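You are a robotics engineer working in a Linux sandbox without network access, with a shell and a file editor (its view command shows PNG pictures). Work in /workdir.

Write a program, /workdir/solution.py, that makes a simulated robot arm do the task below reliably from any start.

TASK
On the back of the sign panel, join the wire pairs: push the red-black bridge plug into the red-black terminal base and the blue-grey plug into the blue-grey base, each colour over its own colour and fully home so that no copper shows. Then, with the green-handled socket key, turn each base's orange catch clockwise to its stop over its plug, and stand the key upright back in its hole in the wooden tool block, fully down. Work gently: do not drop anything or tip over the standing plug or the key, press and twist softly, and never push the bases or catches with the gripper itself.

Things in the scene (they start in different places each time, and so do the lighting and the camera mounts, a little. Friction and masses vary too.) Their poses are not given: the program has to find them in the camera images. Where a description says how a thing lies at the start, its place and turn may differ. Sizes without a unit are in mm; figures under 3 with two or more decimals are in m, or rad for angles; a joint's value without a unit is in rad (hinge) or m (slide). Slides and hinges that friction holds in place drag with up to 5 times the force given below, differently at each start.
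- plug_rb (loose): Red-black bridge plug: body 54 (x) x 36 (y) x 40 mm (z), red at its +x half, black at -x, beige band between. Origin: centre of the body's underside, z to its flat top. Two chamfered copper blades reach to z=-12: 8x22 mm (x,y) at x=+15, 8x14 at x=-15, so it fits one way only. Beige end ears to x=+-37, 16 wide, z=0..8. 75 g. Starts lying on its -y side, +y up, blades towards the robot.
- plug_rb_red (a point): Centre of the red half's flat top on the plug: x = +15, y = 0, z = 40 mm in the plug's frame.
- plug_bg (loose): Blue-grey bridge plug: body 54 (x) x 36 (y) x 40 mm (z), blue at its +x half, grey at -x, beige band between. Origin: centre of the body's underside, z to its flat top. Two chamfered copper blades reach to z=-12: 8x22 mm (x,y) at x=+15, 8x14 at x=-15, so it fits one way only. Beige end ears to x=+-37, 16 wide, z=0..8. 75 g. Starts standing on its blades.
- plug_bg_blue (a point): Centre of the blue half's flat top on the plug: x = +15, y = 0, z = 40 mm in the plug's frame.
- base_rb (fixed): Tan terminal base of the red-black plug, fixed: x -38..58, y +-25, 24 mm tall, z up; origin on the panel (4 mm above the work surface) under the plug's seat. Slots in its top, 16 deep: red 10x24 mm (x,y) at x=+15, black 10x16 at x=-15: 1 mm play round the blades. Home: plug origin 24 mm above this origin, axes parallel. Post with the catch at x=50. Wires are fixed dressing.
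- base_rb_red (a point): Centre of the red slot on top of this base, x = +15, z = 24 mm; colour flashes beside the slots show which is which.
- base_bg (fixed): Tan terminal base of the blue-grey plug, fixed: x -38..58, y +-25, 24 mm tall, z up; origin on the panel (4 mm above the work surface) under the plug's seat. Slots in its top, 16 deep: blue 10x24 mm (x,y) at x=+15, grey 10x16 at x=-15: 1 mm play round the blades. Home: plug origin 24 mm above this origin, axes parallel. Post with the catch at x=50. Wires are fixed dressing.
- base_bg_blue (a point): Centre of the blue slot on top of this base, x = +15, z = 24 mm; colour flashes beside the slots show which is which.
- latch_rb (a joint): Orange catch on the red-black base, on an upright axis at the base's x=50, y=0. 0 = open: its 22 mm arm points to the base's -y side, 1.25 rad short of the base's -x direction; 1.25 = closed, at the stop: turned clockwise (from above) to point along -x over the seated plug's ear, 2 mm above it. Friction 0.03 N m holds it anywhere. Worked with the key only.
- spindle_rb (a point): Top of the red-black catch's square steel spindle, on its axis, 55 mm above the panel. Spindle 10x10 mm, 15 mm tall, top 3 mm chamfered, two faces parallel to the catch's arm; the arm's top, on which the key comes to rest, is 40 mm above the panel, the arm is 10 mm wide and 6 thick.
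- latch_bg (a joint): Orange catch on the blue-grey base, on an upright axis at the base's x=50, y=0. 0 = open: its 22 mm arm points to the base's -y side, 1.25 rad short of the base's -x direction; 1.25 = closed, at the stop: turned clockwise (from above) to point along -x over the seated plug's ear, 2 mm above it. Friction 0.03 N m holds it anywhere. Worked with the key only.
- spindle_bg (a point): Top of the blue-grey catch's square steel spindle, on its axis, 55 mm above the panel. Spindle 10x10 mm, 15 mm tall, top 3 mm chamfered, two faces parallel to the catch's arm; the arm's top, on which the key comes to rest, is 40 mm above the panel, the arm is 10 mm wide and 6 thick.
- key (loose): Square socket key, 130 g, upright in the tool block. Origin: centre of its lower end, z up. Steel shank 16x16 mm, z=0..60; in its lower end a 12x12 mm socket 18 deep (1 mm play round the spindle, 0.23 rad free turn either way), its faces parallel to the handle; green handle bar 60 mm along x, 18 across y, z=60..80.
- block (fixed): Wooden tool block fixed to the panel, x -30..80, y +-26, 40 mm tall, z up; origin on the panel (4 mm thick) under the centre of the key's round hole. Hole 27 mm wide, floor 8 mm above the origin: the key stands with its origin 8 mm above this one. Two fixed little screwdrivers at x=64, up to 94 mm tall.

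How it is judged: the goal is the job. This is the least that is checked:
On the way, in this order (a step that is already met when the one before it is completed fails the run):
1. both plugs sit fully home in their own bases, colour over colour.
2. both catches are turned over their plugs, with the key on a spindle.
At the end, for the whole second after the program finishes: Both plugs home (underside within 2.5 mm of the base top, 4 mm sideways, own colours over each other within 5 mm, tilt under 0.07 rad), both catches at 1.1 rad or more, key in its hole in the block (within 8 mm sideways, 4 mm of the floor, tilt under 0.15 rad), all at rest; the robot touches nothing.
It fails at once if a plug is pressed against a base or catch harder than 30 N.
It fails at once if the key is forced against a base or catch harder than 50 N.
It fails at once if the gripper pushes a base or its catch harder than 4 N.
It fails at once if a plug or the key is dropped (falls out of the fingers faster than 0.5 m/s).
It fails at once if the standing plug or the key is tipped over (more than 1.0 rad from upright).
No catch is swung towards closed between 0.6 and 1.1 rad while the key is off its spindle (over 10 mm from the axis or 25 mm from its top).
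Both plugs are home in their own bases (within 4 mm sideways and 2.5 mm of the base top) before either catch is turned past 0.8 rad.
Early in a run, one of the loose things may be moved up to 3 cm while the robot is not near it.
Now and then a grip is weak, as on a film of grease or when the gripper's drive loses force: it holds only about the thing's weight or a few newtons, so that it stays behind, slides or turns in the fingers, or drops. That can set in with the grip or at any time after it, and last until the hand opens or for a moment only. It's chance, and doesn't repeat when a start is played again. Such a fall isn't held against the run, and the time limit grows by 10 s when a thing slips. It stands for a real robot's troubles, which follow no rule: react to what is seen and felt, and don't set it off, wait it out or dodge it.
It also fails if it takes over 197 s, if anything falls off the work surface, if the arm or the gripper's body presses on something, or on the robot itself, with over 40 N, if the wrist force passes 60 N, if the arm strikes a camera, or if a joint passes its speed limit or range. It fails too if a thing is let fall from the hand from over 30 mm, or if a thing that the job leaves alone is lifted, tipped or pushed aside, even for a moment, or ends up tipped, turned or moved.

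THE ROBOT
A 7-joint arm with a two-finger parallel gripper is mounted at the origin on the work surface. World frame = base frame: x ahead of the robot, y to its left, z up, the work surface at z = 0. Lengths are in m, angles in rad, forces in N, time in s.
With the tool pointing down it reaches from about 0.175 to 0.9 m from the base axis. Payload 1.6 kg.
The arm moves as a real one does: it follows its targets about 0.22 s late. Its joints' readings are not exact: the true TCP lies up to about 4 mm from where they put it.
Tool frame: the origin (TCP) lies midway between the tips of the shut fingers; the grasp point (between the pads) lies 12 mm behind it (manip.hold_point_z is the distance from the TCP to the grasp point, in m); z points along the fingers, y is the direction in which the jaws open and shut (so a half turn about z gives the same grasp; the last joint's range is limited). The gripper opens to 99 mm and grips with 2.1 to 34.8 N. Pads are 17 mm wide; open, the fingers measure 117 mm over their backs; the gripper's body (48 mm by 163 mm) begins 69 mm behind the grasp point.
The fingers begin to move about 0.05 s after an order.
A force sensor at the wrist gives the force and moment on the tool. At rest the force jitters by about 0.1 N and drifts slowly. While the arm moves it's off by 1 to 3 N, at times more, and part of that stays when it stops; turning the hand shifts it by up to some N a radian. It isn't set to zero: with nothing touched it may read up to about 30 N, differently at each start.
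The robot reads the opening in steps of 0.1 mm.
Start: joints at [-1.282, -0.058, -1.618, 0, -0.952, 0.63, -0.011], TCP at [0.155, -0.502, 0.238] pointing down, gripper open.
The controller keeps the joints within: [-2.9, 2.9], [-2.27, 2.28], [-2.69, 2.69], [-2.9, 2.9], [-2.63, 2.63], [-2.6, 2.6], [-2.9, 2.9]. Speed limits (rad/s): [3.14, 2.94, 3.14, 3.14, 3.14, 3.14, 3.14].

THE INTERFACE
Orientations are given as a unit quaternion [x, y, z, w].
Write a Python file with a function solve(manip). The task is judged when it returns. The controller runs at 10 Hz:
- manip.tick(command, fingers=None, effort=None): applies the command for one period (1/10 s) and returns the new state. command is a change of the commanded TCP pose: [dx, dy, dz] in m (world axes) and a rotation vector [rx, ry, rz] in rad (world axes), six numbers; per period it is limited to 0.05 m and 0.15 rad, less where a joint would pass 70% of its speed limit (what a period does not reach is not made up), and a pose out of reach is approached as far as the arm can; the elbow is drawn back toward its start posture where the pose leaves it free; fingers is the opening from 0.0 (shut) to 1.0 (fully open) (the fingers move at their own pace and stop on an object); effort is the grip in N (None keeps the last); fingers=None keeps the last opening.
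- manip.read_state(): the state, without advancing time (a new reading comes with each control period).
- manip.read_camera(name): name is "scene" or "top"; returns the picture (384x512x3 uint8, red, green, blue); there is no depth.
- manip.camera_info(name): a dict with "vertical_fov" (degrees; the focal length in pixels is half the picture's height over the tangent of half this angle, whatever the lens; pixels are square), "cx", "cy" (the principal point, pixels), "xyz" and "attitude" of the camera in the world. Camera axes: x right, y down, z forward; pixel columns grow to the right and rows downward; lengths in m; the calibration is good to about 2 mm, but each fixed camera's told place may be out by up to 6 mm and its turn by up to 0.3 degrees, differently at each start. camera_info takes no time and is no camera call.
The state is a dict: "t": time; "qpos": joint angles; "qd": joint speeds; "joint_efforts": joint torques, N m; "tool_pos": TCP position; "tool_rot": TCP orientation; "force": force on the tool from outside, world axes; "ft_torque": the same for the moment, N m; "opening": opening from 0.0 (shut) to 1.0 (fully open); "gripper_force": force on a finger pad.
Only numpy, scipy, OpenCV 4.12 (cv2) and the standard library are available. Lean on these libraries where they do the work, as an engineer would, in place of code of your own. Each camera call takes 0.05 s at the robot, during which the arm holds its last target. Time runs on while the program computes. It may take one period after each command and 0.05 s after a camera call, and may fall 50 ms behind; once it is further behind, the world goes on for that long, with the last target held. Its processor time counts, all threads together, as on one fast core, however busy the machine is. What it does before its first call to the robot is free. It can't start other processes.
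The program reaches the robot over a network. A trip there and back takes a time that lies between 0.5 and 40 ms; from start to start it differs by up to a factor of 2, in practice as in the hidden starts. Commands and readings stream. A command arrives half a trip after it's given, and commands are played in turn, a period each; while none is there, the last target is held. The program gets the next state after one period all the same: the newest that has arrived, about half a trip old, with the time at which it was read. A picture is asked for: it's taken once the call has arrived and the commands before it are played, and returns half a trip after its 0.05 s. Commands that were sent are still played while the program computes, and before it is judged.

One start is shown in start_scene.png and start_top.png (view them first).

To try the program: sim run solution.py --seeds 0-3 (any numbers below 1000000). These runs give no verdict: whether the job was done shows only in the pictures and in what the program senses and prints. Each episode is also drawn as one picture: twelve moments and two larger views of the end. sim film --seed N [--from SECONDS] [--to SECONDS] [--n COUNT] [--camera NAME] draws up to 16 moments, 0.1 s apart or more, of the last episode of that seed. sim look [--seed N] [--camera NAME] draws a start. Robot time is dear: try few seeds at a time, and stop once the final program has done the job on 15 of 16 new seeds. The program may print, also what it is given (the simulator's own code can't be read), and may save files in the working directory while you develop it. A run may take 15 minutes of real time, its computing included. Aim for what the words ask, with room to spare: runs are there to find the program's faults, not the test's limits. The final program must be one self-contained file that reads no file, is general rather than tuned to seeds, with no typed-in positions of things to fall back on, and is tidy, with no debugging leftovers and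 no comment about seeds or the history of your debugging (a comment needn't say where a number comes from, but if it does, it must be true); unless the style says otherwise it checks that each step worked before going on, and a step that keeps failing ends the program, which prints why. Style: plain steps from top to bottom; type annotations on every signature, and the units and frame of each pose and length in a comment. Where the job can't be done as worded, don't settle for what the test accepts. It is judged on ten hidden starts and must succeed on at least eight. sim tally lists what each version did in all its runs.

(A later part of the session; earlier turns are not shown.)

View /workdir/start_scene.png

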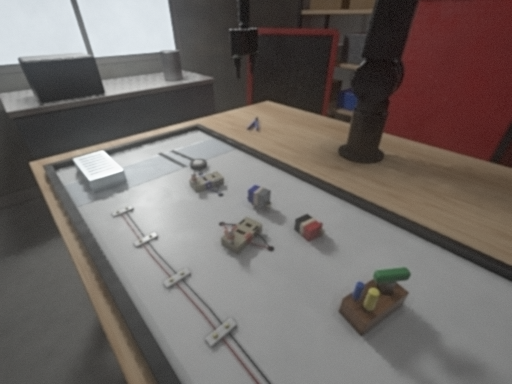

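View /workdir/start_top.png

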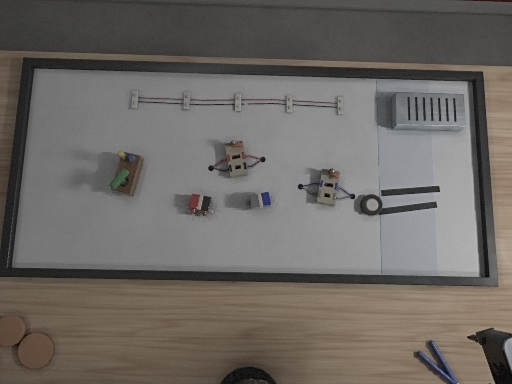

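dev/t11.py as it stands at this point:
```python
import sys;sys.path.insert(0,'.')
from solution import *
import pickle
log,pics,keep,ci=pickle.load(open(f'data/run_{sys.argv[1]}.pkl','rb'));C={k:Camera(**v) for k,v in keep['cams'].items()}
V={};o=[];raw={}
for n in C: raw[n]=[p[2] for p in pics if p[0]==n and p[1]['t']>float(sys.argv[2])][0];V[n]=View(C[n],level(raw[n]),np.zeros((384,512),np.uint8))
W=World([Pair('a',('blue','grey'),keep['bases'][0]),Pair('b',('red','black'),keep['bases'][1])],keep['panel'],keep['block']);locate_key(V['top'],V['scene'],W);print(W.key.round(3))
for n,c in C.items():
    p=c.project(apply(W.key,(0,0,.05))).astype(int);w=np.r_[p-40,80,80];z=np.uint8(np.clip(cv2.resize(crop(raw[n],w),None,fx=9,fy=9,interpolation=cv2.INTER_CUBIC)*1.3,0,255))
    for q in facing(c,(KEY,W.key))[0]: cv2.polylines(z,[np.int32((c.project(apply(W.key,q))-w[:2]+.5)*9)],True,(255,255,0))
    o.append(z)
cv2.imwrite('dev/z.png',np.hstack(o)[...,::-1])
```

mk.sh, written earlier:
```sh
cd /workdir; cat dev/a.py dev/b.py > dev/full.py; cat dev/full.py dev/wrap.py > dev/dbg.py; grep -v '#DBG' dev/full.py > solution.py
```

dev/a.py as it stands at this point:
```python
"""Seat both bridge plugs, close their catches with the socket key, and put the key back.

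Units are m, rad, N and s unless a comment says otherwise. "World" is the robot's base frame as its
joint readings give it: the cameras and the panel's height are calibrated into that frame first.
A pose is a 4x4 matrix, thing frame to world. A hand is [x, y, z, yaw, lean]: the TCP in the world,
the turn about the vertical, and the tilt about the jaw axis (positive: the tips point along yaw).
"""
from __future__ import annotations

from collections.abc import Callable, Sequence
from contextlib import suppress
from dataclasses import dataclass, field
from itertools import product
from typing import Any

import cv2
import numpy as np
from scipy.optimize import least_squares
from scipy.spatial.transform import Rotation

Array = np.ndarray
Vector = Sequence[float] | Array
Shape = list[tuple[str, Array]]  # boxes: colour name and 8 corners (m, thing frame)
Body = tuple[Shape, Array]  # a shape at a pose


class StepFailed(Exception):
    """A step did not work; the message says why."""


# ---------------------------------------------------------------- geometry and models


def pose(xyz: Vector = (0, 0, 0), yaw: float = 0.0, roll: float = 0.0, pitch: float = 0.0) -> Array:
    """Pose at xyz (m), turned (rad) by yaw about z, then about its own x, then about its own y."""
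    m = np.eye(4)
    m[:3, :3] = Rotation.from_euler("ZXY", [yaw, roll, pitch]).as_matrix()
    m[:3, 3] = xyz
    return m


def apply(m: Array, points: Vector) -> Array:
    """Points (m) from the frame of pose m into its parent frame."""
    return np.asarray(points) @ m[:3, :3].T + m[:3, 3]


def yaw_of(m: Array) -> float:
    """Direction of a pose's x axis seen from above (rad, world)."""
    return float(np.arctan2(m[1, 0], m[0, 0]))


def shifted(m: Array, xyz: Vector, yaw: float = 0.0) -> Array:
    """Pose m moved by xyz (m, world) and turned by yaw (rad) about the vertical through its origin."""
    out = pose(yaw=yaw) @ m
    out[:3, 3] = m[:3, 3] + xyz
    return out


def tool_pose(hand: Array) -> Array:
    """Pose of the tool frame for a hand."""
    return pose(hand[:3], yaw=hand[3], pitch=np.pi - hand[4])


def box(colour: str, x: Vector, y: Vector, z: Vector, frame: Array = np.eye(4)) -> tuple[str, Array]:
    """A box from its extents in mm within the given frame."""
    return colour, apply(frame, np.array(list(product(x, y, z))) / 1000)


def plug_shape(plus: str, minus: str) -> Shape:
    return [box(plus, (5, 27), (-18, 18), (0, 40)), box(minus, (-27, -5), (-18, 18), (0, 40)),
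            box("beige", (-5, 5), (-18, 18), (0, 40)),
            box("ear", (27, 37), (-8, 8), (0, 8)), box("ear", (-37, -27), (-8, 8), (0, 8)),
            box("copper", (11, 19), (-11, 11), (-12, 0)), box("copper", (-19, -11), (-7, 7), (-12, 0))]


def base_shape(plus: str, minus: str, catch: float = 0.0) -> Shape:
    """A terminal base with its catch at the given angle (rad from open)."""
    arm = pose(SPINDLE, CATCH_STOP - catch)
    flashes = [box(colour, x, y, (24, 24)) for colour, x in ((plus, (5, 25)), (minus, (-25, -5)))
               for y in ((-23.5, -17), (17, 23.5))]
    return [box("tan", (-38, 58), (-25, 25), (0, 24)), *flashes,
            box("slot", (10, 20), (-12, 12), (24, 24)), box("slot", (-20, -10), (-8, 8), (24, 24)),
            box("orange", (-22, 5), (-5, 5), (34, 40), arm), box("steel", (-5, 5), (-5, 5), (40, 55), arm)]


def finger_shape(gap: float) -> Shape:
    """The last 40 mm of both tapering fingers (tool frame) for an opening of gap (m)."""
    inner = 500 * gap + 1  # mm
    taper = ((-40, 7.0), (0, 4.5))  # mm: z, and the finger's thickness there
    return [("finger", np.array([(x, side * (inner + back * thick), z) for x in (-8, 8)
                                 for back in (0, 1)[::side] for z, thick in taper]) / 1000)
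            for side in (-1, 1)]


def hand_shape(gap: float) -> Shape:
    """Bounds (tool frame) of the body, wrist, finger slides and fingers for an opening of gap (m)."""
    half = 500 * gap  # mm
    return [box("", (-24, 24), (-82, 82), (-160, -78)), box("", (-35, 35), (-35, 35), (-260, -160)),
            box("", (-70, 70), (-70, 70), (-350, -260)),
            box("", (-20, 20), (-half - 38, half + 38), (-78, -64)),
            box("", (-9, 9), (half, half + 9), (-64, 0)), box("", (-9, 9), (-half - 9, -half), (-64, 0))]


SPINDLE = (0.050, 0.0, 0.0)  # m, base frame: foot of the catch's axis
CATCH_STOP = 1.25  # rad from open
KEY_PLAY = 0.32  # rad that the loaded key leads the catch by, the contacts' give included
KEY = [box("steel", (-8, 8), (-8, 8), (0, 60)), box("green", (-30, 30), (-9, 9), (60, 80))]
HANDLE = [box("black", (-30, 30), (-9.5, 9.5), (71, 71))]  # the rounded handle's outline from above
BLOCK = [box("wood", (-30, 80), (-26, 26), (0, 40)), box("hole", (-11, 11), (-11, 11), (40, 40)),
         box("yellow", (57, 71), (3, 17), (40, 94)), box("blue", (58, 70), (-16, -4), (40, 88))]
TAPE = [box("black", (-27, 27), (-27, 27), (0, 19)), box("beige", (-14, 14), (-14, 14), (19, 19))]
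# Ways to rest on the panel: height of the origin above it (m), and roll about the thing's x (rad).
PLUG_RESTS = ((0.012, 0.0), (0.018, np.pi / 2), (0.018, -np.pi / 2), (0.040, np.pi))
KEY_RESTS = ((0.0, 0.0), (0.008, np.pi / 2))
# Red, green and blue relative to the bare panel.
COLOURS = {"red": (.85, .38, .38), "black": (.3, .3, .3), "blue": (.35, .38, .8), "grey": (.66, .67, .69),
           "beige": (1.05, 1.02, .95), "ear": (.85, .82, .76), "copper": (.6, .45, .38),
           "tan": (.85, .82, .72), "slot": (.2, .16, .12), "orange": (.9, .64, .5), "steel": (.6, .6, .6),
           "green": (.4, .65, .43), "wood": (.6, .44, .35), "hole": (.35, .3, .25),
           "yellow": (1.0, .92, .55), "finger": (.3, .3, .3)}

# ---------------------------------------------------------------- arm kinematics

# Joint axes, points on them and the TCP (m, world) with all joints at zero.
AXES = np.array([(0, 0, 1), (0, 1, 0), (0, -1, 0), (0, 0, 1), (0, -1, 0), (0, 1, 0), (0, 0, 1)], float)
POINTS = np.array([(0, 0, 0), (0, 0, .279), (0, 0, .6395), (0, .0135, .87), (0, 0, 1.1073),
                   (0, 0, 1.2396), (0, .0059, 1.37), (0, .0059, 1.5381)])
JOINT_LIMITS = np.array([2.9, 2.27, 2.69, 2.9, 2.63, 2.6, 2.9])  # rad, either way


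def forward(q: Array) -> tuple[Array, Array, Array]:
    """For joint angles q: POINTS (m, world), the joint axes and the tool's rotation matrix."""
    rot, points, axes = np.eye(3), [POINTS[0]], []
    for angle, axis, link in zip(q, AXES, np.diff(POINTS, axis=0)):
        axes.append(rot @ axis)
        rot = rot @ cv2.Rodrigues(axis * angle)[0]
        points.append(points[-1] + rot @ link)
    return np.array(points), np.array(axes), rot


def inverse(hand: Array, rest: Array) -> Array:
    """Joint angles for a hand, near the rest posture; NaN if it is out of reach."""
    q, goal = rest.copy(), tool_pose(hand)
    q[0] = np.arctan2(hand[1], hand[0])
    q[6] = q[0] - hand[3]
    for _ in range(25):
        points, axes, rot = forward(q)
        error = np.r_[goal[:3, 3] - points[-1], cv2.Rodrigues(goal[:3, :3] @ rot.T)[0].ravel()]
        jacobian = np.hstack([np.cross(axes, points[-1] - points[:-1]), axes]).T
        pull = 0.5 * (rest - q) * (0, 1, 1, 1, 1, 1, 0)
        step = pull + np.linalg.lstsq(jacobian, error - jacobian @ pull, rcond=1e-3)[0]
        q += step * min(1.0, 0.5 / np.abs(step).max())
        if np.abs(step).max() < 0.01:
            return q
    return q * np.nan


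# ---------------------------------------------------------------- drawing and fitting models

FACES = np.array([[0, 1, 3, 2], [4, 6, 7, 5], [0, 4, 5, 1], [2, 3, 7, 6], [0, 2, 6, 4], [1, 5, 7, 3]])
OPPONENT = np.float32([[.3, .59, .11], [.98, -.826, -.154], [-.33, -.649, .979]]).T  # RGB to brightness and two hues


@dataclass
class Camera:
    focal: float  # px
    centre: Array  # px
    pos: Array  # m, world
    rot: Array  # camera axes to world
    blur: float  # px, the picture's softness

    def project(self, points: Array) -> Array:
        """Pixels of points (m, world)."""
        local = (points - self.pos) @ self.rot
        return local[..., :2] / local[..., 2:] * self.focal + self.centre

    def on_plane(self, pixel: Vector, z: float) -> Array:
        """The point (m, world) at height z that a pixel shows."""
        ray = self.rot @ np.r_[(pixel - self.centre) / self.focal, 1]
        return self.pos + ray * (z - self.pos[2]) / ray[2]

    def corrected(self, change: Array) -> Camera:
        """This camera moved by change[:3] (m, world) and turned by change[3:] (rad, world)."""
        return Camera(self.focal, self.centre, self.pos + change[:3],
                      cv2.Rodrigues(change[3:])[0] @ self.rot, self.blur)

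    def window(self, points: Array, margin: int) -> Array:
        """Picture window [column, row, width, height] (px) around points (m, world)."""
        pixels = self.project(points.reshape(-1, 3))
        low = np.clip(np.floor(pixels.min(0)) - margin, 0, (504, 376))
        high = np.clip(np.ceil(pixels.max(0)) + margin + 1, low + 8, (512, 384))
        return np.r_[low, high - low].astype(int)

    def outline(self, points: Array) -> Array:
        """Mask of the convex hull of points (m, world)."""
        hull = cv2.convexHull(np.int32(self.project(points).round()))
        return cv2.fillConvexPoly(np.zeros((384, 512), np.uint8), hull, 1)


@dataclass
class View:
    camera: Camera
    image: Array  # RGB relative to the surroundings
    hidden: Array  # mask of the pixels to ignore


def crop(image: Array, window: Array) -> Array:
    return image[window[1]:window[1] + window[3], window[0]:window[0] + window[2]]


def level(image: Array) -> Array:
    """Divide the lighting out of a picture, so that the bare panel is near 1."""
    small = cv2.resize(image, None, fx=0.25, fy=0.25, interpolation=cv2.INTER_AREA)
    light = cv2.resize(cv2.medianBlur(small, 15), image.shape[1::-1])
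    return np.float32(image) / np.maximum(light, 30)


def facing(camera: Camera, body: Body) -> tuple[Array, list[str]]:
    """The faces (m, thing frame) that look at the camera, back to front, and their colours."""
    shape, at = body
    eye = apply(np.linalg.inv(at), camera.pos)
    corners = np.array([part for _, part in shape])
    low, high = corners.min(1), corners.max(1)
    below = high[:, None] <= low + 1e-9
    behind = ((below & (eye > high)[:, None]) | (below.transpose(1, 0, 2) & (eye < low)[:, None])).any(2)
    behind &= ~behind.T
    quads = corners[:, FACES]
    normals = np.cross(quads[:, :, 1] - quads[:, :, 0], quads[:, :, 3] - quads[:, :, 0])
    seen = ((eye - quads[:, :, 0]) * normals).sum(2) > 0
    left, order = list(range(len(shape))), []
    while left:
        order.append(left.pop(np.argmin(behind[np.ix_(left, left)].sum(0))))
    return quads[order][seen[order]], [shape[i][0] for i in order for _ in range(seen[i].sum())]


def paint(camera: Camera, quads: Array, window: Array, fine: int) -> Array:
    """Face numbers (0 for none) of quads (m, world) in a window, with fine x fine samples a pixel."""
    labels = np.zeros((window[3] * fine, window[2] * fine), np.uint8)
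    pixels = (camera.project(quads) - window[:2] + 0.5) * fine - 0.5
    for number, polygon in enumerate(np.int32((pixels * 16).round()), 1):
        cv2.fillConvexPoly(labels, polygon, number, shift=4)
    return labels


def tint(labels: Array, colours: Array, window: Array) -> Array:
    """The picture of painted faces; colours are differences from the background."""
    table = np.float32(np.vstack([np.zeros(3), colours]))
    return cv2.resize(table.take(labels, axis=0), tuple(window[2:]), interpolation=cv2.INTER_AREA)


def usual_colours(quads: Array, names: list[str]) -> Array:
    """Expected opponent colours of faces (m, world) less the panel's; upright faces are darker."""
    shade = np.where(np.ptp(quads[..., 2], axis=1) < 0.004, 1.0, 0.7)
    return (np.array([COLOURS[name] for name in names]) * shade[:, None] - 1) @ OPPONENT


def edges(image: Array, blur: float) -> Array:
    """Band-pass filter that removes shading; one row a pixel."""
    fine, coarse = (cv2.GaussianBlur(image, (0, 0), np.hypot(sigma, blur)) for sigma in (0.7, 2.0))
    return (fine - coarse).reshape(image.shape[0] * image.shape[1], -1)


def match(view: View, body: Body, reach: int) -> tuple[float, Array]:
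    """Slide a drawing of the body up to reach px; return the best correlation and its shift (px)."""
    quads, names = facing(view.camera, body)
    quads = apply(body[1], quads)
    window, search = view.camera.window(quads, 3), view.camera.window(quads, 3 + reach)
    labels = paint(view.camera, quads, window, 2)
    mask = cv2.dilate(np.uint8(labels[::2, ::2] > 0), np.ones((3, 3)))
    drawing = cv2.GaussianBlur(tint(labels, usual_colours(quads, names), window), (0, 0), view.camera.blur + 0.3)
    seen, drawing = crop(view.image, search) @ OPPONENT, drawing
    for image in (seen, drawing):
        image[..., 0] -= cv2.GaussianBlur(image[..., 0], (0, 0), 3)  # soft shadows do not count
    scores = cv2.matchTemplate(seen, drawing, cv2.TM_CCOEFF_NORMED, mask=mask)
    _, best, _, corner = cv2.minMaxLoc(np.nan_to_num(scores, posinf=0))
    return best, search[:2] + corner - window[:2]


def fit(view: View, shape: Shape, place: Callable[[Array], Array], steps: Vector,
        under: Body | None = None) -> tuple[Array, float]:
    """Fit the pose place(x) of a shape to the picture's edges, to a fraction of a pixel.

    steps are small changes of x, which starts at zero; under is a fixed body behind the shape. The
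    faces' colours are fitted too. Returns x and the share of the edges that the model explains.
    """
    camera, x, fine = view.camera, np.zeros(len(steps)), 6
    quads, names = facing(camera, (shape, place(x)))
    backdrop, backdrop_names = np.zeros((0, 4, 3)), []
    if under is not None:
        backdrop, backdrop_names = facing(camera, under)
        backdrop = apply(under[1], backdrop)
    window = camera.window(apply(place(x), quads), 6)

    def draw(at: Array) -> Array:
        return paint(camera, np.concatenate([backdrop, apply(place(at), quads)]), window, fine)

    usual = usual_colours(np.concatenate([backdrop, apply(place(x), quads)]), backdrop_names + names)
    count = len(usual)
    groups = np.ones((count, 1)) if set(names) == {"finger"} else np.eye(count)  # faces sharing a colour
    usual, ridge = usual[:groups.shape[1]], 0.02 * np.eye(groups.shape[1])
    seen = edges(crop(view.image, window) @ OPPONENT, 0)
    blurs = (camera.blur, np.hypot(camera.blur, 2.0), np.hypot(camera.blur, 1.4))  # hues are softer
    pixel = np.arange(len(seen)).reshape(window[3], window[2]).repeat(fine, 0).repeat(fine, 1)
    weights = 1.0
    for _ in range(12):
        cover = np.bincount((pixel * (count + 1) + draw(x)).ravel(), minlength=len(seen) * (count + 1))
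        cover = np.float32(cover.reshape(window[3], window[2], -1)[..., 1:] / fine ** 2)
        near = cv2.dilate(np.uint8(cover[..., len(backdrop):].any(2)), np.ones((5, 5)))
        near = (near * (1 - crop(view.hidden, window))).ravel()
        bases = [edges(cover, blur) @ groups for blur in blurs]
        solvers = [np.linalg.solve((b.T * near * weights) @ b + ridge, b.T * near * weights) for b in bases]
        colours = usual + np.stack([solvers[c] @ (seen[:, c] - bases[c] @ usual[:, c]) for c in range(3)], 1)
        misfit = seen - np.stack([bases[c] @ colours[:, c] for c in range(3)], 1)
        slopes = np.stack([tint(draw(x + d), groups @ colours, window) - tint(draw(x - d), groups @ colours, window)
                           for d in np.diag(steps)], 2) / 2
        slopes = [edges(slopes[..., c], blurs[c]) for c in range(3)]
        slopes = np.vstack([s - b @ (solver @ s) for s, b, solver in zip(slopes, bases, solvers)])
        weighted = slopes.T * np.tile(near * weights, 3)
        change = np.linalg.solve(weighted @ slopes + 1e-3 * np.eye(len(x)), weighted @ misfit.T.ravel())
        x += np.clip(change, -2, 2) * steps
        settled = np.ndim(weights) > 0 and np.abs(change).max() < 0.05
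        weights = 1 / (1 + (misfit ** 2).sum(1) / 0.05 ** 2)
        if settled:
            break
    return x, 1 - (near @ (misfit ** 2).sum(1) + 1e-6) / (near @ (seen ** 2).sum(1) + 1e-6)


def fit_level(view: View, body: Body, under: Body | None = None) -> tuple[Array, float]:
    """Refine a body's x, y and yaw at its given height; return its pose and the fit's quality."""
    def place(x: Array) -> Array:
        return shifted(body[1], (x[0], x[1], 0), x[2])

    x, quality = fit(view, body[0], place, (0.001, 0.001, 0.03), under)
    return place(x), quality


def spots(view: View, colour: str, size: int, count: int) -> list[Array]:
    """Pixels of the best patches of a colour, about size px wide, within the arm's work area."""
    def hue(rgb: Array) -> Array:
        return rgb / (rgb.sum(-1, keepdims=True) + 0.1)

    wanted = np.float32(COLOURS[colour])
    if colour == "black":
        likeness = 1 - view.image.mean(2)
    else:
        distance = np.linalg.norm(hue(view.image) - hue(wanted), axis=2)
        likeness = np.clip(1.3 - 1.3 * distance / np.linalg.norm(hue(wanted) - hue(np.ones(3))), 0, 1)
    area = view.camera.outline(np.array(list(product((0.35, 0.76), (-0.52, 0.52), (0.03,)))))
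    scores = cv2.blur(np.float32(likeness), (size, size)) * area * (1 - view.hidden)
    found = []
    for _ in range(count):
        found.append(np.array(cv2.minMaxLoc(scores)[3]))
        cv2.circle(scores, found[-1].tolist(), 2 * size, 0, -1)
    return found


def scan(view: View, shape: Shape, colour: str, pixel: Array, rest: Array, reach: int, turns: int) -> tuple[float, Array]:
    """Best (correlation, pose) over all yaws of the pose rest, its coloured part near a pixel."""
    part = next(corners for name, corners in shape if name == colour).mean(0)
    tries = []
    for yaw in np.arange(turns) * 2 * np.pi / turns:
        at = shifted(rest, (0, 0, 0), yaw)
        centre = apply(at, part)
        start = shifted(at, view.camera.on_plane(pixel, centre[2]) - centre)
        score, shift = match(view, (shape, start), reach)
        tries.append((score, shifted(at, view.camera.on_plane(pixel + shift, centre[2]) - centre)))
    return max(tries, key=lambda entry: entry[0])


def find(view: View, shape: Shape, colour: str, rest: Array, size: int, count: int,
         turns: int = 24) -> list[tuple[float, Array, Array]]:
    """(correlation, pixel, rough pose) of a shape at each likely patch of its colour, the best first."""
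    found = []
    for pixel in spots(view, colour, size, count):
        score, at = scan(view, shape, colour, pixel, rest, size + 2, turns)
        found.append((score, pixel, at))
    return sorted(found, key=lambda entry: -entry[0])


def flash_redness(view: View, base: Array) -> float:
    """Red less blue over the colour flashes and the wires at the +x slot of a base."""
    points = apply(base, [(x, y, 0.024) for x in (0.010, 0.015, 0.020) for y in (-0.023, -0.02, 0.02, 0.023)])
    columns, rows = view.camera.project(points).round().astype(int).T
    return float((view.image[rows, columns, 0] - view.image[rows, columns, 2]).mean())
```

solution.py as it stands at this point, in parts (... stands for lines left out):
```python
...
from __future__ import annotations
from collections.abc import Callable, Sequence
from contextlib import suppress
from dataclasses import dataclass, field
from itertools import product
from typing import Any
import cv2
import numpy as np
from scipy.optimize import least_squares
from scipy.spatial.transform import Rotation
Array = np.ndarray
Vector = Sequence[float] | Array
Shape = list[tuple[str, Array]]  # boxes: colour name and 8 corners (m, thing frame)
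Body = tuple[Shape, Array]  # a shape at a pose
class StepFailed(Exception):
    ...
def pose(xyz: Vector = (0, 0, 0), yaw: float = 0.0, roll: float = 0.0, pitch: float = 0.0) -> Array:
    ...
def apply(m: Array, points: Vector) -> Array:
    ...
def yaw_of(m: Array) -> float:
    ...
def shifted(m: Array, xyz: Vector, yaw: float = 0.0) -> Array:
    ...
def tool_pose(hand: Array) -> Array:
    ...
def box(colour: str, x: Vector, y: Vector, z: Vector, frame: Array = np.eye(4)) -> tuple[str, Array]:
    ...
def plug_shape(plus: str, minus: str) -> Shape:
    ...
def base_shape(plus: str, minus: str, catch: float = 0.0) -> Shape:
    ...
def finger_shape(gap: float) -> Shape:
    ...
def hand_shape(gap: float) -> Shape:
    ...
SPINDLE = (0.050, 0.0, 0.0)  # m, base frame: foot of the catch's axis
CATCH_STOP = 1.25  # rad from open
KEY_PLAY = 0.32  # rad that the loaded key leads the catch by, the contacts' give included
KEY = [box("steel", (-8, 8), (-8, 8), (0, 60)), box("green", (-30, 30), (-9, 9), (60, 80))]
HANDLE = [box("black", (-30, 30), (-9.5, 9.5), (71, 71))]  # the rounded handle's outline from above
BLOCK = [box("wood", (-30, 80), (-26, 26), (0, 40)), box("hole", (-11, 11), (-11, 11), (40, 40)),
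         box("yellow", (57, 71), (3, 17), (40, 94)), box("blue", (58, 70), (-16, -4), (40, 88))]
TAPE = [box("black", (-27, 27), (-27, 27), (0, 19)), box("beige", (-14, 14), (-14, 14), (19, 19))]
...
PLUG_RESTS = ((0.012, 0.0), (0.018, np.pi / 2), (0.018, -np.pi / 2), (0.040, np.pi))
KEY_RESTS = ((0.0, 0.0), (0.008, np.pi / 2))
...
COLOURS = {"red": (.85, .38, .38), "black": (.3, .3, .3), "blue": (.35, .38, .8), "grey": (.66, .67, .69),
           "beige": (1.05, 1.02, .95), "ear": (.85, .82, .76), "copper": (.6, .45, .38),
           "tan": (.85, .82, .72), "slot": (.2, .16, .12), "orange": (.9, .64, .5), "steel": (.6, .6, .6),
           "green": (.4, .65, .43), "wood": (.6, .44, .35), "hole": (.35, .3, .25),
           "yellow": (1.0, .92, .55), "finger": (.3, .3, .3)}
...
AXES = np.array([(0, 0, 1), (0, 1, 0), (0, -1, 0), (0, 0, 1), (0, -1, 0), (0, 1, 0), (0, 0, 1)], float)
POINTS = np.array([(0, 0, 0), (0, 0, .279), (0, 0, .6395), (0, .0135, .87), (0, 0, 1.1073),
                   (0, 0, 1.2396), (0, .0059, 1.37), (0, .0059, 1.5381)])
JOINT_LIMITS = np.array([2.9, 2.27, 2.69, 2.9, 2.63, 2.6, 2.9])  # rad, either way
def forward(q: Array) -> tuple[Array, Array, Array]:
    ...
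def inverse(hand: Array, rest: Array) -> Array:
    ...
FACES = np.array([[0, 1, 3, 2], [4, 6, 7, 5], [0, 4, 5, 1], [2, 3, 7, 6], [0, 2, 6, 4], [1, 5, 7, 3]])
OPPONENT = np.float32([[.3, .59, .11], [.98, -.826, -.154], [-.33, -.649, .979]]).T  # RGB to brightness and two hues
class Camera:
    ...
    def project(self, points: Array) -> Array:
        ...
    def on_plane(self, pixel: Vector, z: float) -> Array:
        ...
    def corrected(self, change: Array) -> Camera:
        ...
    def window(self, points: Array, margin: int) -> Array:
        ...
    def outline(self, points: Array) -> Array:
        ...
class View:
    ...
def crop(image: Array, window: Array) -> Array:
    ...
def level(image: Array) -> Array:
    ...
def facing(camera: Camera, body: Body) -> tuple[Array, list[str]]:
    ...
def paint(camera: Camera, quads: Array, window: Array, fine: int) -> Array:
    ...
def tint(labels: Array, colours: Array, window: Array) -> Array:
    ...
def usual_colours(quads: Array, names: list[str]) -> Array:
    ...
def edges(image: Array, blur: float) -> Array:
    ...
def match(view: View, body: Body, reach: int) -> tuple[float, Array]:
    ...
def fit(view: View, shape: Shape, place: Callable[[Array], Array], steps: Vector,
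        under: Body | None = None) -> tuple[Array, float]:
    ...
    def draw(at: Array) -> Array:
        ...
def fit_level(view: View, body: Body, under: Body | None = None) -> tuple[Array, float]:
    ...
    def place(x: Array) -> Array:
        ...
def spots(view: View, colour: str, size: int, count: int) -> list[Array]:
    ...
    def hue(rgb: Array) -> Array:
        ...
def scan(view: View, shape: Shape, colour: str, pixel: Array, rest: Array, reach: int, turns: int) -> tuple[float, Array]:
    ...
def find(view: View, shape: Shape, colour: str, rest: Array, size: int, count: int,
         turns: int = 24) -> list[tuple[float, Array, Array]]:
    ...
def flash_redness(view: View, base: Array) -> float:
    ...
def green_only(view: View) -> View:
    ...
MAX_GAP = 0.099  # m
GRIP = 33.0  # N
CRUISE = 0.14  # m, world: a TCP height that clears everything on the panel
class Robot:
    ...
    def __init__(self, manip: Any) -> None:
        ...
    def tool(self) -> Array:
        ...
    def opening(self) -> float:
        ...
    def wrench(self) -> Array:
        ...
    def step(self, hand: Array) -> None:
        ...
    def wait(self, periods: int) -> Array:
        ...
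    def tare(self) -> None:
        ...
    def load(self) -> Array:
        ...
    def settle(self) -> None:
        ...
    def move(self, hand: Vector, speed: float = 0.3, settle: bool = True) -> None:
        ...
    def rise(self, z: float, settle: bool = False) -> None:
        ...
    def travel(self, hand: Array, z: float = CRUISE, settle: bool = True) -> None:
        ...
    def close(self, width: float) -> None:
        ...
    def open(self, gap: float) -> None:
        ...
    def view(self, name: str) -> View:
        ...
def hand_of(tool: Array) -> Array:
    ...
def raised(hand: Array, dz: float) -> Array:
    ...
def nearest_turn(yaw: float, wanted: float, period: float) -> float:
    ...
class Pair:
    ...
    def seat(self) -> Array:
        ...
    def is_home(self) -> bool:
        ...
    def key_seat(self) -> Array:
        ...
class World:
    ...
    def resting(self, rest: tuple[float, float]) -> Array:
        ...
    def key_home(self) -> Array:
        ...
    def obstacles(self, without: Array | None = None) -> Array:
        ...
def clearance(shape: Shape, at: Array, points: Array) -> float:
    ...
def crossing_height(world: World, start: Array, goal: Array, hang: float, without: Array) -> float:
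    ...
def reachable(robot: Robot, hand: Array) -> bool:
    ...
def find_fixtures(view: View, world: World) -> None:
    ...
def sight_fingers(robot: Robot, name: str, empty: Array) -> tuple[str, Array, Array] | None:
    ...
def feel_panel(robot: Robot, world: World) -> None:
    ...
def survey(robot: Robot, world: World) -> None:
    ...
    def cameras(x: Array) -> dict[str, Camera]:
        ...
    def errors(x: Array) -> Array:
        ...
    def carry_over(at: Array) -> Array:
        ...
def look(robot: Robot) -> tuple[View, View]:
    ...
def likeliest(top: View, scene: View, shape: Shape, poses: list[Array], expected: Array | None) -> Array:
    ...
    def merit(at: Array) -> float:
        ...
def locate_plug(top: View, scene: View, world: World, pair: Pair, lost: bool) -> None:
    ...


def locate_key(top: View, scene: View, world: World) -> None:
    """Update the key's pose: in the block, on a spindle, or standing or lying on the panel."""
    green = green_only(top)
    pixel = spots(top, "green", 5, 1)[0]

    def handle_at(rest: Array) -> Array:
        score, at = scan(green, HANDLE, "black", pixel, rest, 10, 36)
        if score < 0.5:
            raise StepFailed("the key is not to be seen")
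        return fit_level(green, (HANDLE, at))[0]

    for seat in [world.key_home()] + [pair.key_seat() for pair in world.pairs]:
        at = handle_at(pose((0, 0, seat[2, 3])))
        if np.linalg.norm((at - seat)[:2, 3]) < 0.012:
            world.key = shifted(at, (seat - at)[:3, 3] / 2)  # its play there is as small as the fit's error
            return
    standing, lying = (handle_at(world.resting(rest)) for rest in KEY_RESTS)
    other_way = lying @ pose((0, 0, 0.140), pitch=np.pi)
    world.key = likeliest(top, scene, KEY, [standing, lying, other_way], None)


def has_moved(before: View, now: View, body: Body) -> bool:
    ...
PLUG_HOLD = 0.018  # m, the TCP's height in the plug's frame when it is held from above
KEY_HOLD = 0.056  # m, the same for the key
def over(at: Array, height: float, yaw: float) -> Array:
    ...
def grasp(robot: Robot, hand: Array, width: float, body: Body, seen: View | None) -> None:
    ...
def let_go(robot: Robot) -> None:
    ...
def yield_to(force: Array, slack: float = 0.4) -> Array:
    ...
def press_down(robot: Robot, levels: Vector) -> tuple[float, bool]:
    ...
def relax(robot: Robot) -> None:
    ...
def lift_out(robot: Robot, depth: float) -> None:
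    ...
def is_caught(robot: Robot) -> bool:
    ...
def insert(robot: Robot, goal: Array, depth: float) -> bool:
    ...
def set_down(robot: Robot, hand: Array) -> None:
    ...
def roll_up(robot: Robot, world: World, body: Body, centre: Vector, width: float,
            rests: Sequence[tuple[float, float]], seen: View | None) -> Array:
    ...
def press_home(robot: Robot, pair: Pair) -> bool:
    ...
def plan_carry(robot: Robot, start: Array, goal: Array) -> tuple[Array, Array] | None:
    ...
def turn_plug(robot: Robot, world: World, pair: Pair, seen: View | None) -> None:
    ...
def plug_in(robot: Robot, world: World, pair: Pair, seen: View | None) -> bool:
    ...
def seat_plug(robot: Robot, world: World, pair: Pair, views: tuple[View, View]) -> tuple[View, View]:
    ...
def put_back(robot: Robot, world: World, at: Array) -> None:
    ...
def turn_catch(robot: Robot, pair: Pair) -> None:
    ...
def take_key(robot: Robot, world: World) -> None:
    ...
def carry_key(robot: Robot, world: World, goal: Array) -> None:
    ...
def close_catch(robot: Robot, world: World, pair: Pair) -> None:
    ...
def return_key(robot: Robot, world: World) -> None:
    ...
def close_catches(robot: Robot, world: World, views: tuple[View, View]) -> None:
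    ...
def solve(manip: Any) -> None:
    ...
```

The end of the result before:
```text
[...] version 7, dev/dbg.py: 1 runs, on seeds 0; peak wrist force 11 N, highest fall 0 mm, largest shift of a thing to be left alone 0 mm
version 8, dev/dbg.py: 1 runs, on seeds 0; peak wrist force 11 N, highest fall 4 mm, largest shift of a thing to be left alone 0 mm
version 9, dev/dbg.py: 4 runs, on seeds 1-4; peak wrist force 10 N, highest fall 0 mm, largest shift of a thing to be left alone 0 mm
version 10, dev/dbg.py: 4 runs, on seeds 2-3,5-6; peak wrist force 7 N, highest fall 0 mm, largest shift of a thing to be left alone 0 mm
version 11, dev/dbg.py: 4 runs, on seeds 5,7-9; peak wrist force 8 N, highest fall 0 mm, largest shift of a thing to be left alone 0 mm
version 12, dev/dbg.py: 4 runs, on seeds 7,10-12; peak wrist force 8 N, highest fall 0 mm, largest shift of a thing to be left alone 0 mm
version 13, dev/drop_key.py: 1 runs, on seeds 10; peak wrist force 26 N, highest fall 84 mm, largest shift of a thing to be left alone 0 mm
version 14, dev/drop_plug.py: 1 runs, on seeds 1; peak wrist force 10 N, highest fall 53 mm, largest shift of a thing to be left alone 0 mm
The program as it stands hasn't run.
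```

```bash
cd /workdir && python3 dev/t11.py 125105 82; ls dev/out*; ls pics | tail -20
```

View /workdir/dev/z.png

```text
[[-0.762 -0.    -0.648  0.735]
 [-0.648  0.     0.762  0.143]
 [-0.     1.    -0.     0.015]
 [ 0.     0.     0.     1.   ]]
dev/out_1-4.txt
dev/out_2,3,5,6.txt
dev/out_5,7,8,9.txt
dev/out_7,10,11,12.txt
dev/out_dk.txt
dev/out_dp.txt
film_36_2.png
film_36_3.png
film_36_4.png
film_40_2.png
film_40_3.png
film_40_5.png
film_40_6.png
film_44_5.png
film_44_7.png
film_44_8.png
film_44_9.png
film_48_10.png
film_48_11.png
film_48_12.png
film_48_7.png
film_49_1.png
film_50_10.png
film_9_0.png
look_1.png
part_0_0.png
```

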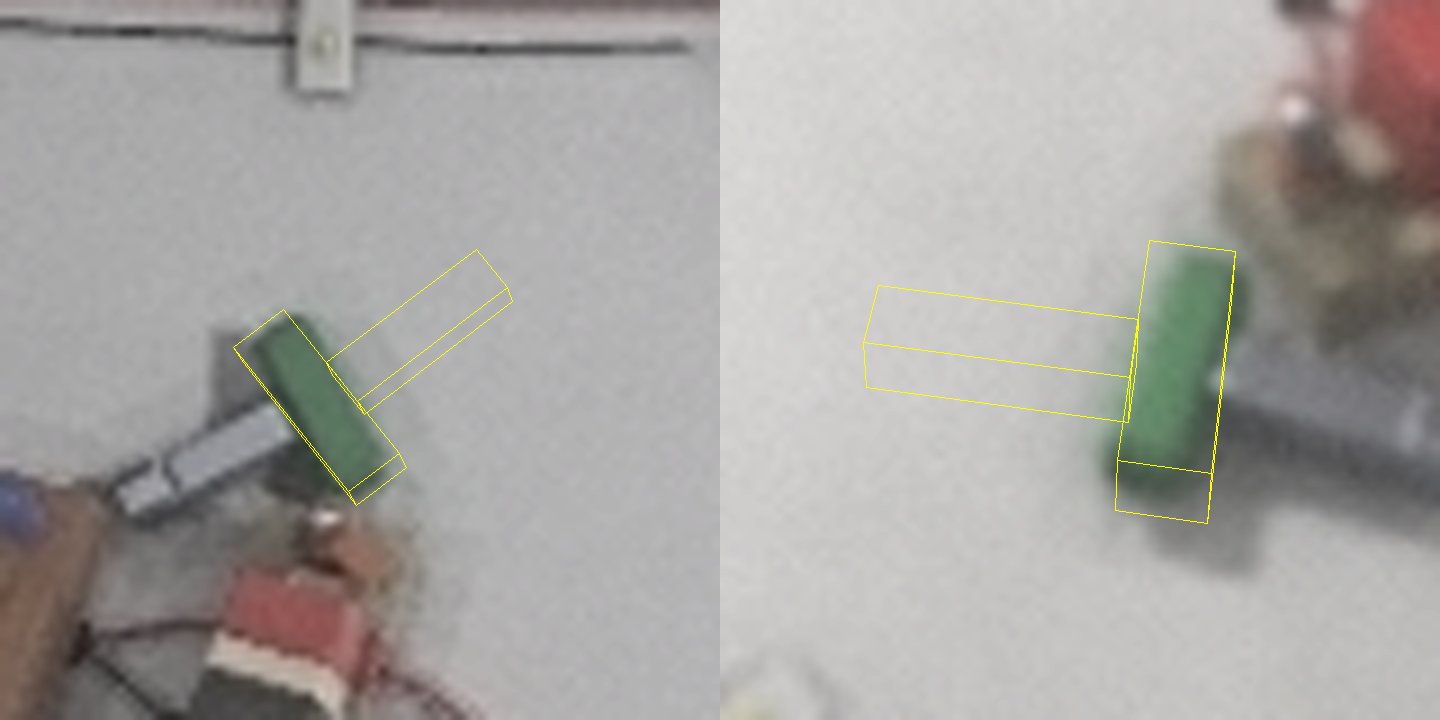

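```bash
cd /workdir && cat dev/t9.py; cat dev/ed.py; cat > /tmp/e.py <<'EOF'
import sys; sys.path.insert(0,'dev')
from ed import Ed
e=Ed('dev/a.py')
e.rep('''HANDLE = [box("black", (-30, 30), (-9.5, 9.5), (71, 71))]  # the rounded handle's outline from above
''','''# The rounded handle's outline seen from above, when the key stands and when it lies.
HANDLE_TOP = [box("black", (-30, 30), (-9.5, 9.5), (71, 71))]
HANDLE_SIDE = [box("black", (-30, 30), (1, 1), (60, 80))]
''')
e.save()
e=Ed('dev/b.py')
e.rep('''    def handle_at(rest: Array) -> Array:
        score, at = scan(green, HANDLE, "black", pixel, rest, 10, 36)
        if score < 0.5:
            raise StepFailed("the key is not to be seen")
        return fit_level(green, (HANDLE, at))[0]
''','''    def handle_at(outline: Shape, rest: Array) -> Array:
        score, at = scan(green, outline, "black", pixel, rest, 10, 36)
        if score < 0.5:
            raise StepFailed("the key is not to be seen")
        return fit_level(green, (outline, at))[0]

    def shank_contrast(at: Array) -> float:
        """Steel mirrors the light, so the shank may be either darker or brighter than the panel."""
        shank = apply(at, KEY[0][1])
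        return sum(np.abs(view.image - 1)[view.camera.outline(shank) > 0].mean() for view in (top, scene))
''')
e.rep("at = handle_at(pose((0, 0, seat[2, 3])))","at = handle_at(HANDLE_TOP, pose((0, 0, seat[2, 3])))")
e.rep('''    standing, lying = (handle_at(world.resting(rest)) for rest in KEY_RESTS)
    other_way = lying @ pose((0, 0, 0.140), pitch=np.pi)
    world.key = likeliest(top, scene, KEY, [standing, lying, other_way], None)
''','''    standing = handle_at(HANDLE_TOP, world.resting(KEY_RESTS[0]))
    lying = handle_at(HANDLE_SIDE, world.resting(KEY_RESTS[1]))
    lying = max(lying, lying @ pose((0, 0, 0.140), pitch=np.pi), key=shank_contrast)
    world.key = likeliest(top, scene, KEY[1:], [standing, lying], None)
''')
e.save()
EOF
python3 /tmp/e.py; sh dev/mk.sh; python3 dev/t11.py 125105 82; python3 dev/t9.py | tail -30
```

View /workdir/dev/z.png

```text
import sys,re,glob;sys.path.insert(0,'.')
import numpy as np
# margins of the rest classification without the head start
M=[]
for f in glob.glob('dev/out_*.txt'):
    g=[]
    for l in open(f):
        m=re.match(r'\s+rest \[(.*?)\].* (\S+) (\S+) (True|False)',l)
        if m: g.append((2*float(m[2])+float(m[3]),m[4]=='True',m[1]))
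        elif g:
            t=[x for x in g if x[1]];o=max(x for x in g if not x[1])
            if t: M.append((len(g),t[0][2].split()[:3],round(t[0][0]-o[0],2),o[2].split()))
            g=[]
for k in sorted(M,key=lambda m:m[2])[:14]:print(k)
print(len(M))
import solution as S,pickle,time
from solution import *
class Stop(Exception):pass
def grasp(r,h,*a): raise Stop(h)
S.grasp=grasp
rng=np.random.default_rng(0);ok=0;n=0;tm=[]
for f in sorted(glob.glob('data/run_*')):
    log,pics,keep,ci=pickle.load(open(f,'rb'))
    class Rb: rest=log[0]['qpos'];cameras={k:Camera(**v) for k,v in keep['cams'].items()}
    W=World([Pair('a',('blue','grey'),keep['bases'][0]),Pair('b',('red','black'),keep['bases'][1])],keep['panel'],keep['block'])
    for p in W.pairs:p.plug=p.seat()
    im={k:[p[2] for p in pics if p[0]==k][0] for k in('top','scene')}
    for i in range(10):
        W.key=W.key_home();pts=W.obstacles()
        while True:
            at=shifted(W.resting(KEY_RESTS[1] if i%2 else PLUG_RESTS[1+i//2%3]),(rng.uniform(.42,.68),rng.uniform(-.3,.3),0),rng.uniform(-3.14,3.14))
            if clearance(KEY if i%2 else plug_shape('red','black'),at,pts)>.01:break
        t=time.process_time();n+=1
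        try: roll_up(Rb,W,(KEY,at),(0,0,.07),.06,KEY_RESTS,None) if i%2 else roll_up(Rb,W,(plug_shape('red','black'),at),(0,0,.02),.054,PLUG_RESTS,None)
        except Stop as s: ok+=1;c=clearance(hand_shape(.076 if i%2 else .07),tool_pose(s.args[0]),pts);c<.003 and print('tight',i,round(c,3))
        except StepFailed as e: print(i,e,at[:2,3].round(2),at[:2,2].round(2))
        tm.append(time.process_time()-t)
print(ok,n,np.mean(tm),np.max(tm))
class Ed:
    def __init__(s,f): s.f=f; s.s=open(f).read()
    def rep(s,a,b):
        assert a in s.s,a
        s.s=s.s.replace(a,b)
    def cut(s,a,b,new):
        i=s.s.index(a);j=s.s.index(b,i) if b else len(s.s);s.s=s.s[:i]+new+s.s[j:]
    def save(s): open(s.f,'w').write(s.s)
[[ 0.862 -0.     0.507  0.655]
 [ 0.507  0.    -0.862  0.256]
 [ 0.     1.     0.     0.015]
 [ 0.     0.     0.     1.   ]]
(9, ['0.', '0.', '1.'], -0.13, ['0.', '-1.', '0.', '0.049'])
(9, ['0.', '0.', '1.'], -0.12, ['0.', '-1.', '0.', '0.049'])
(9, ['0.', '0.', '1.'], -0.08, ['0.', '-1.', '0.', '0.049'])
(9, ['0.', '0.', '1.'], -0.05, ['0.', '1.', '0.', '0.049'])
(9, ['0.', '0.', '1.'], -0.04, ['0.', '-1.', '0.', '0.049'])
(9, ['0.', '0.', '1.'], -0.03, ['0.', '-1.', '0.', '0.049'])
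(9, ['0.', '0.', '1.'], -0.02, ['0.', '1.', '0.', '0.025'])
(9, ['0.', '0.', '1.'], 0.0, ['0.', '-1.', '0.', '0.049'])
(9, ['0.', '0.', '1.'], 0.0, ['0.', '-1.', '0.', '0.049'])
(9, ['0.', '0.', '1.'], 0.0, ['0.', '-1.', '0.', '0.049'])
(9, ['0.', '0.', '1.'], 0.02, ['0.', '-1.', '0.', '0.049'])
(9, ['0.', '0.', '1.'], 0.02, ['0.', '-1.', '0.', '0.049'])
(9, ['0.', '0.', '1.'], 0.02, ['0.', '1.', '0.', '0.049'])
(9, ['0.', '0.', '1.'], 0.03, ['0.', '-1.', '0.', '0.049'])
126
tight 6 -0.008
tight 5 -0.006
tight 4 0.003
tight 3 -0.014
tight 3 -0.002
tight 9 -0.007
tight 3 -0.006
tight 6 0.001
7 the arm cannot reach it with a leaning hand [ 0.42 -0.01] [-0.91  0.41]
tight 4 -0.007
129 130 0.13350061657692303 1.6054325449999993
```

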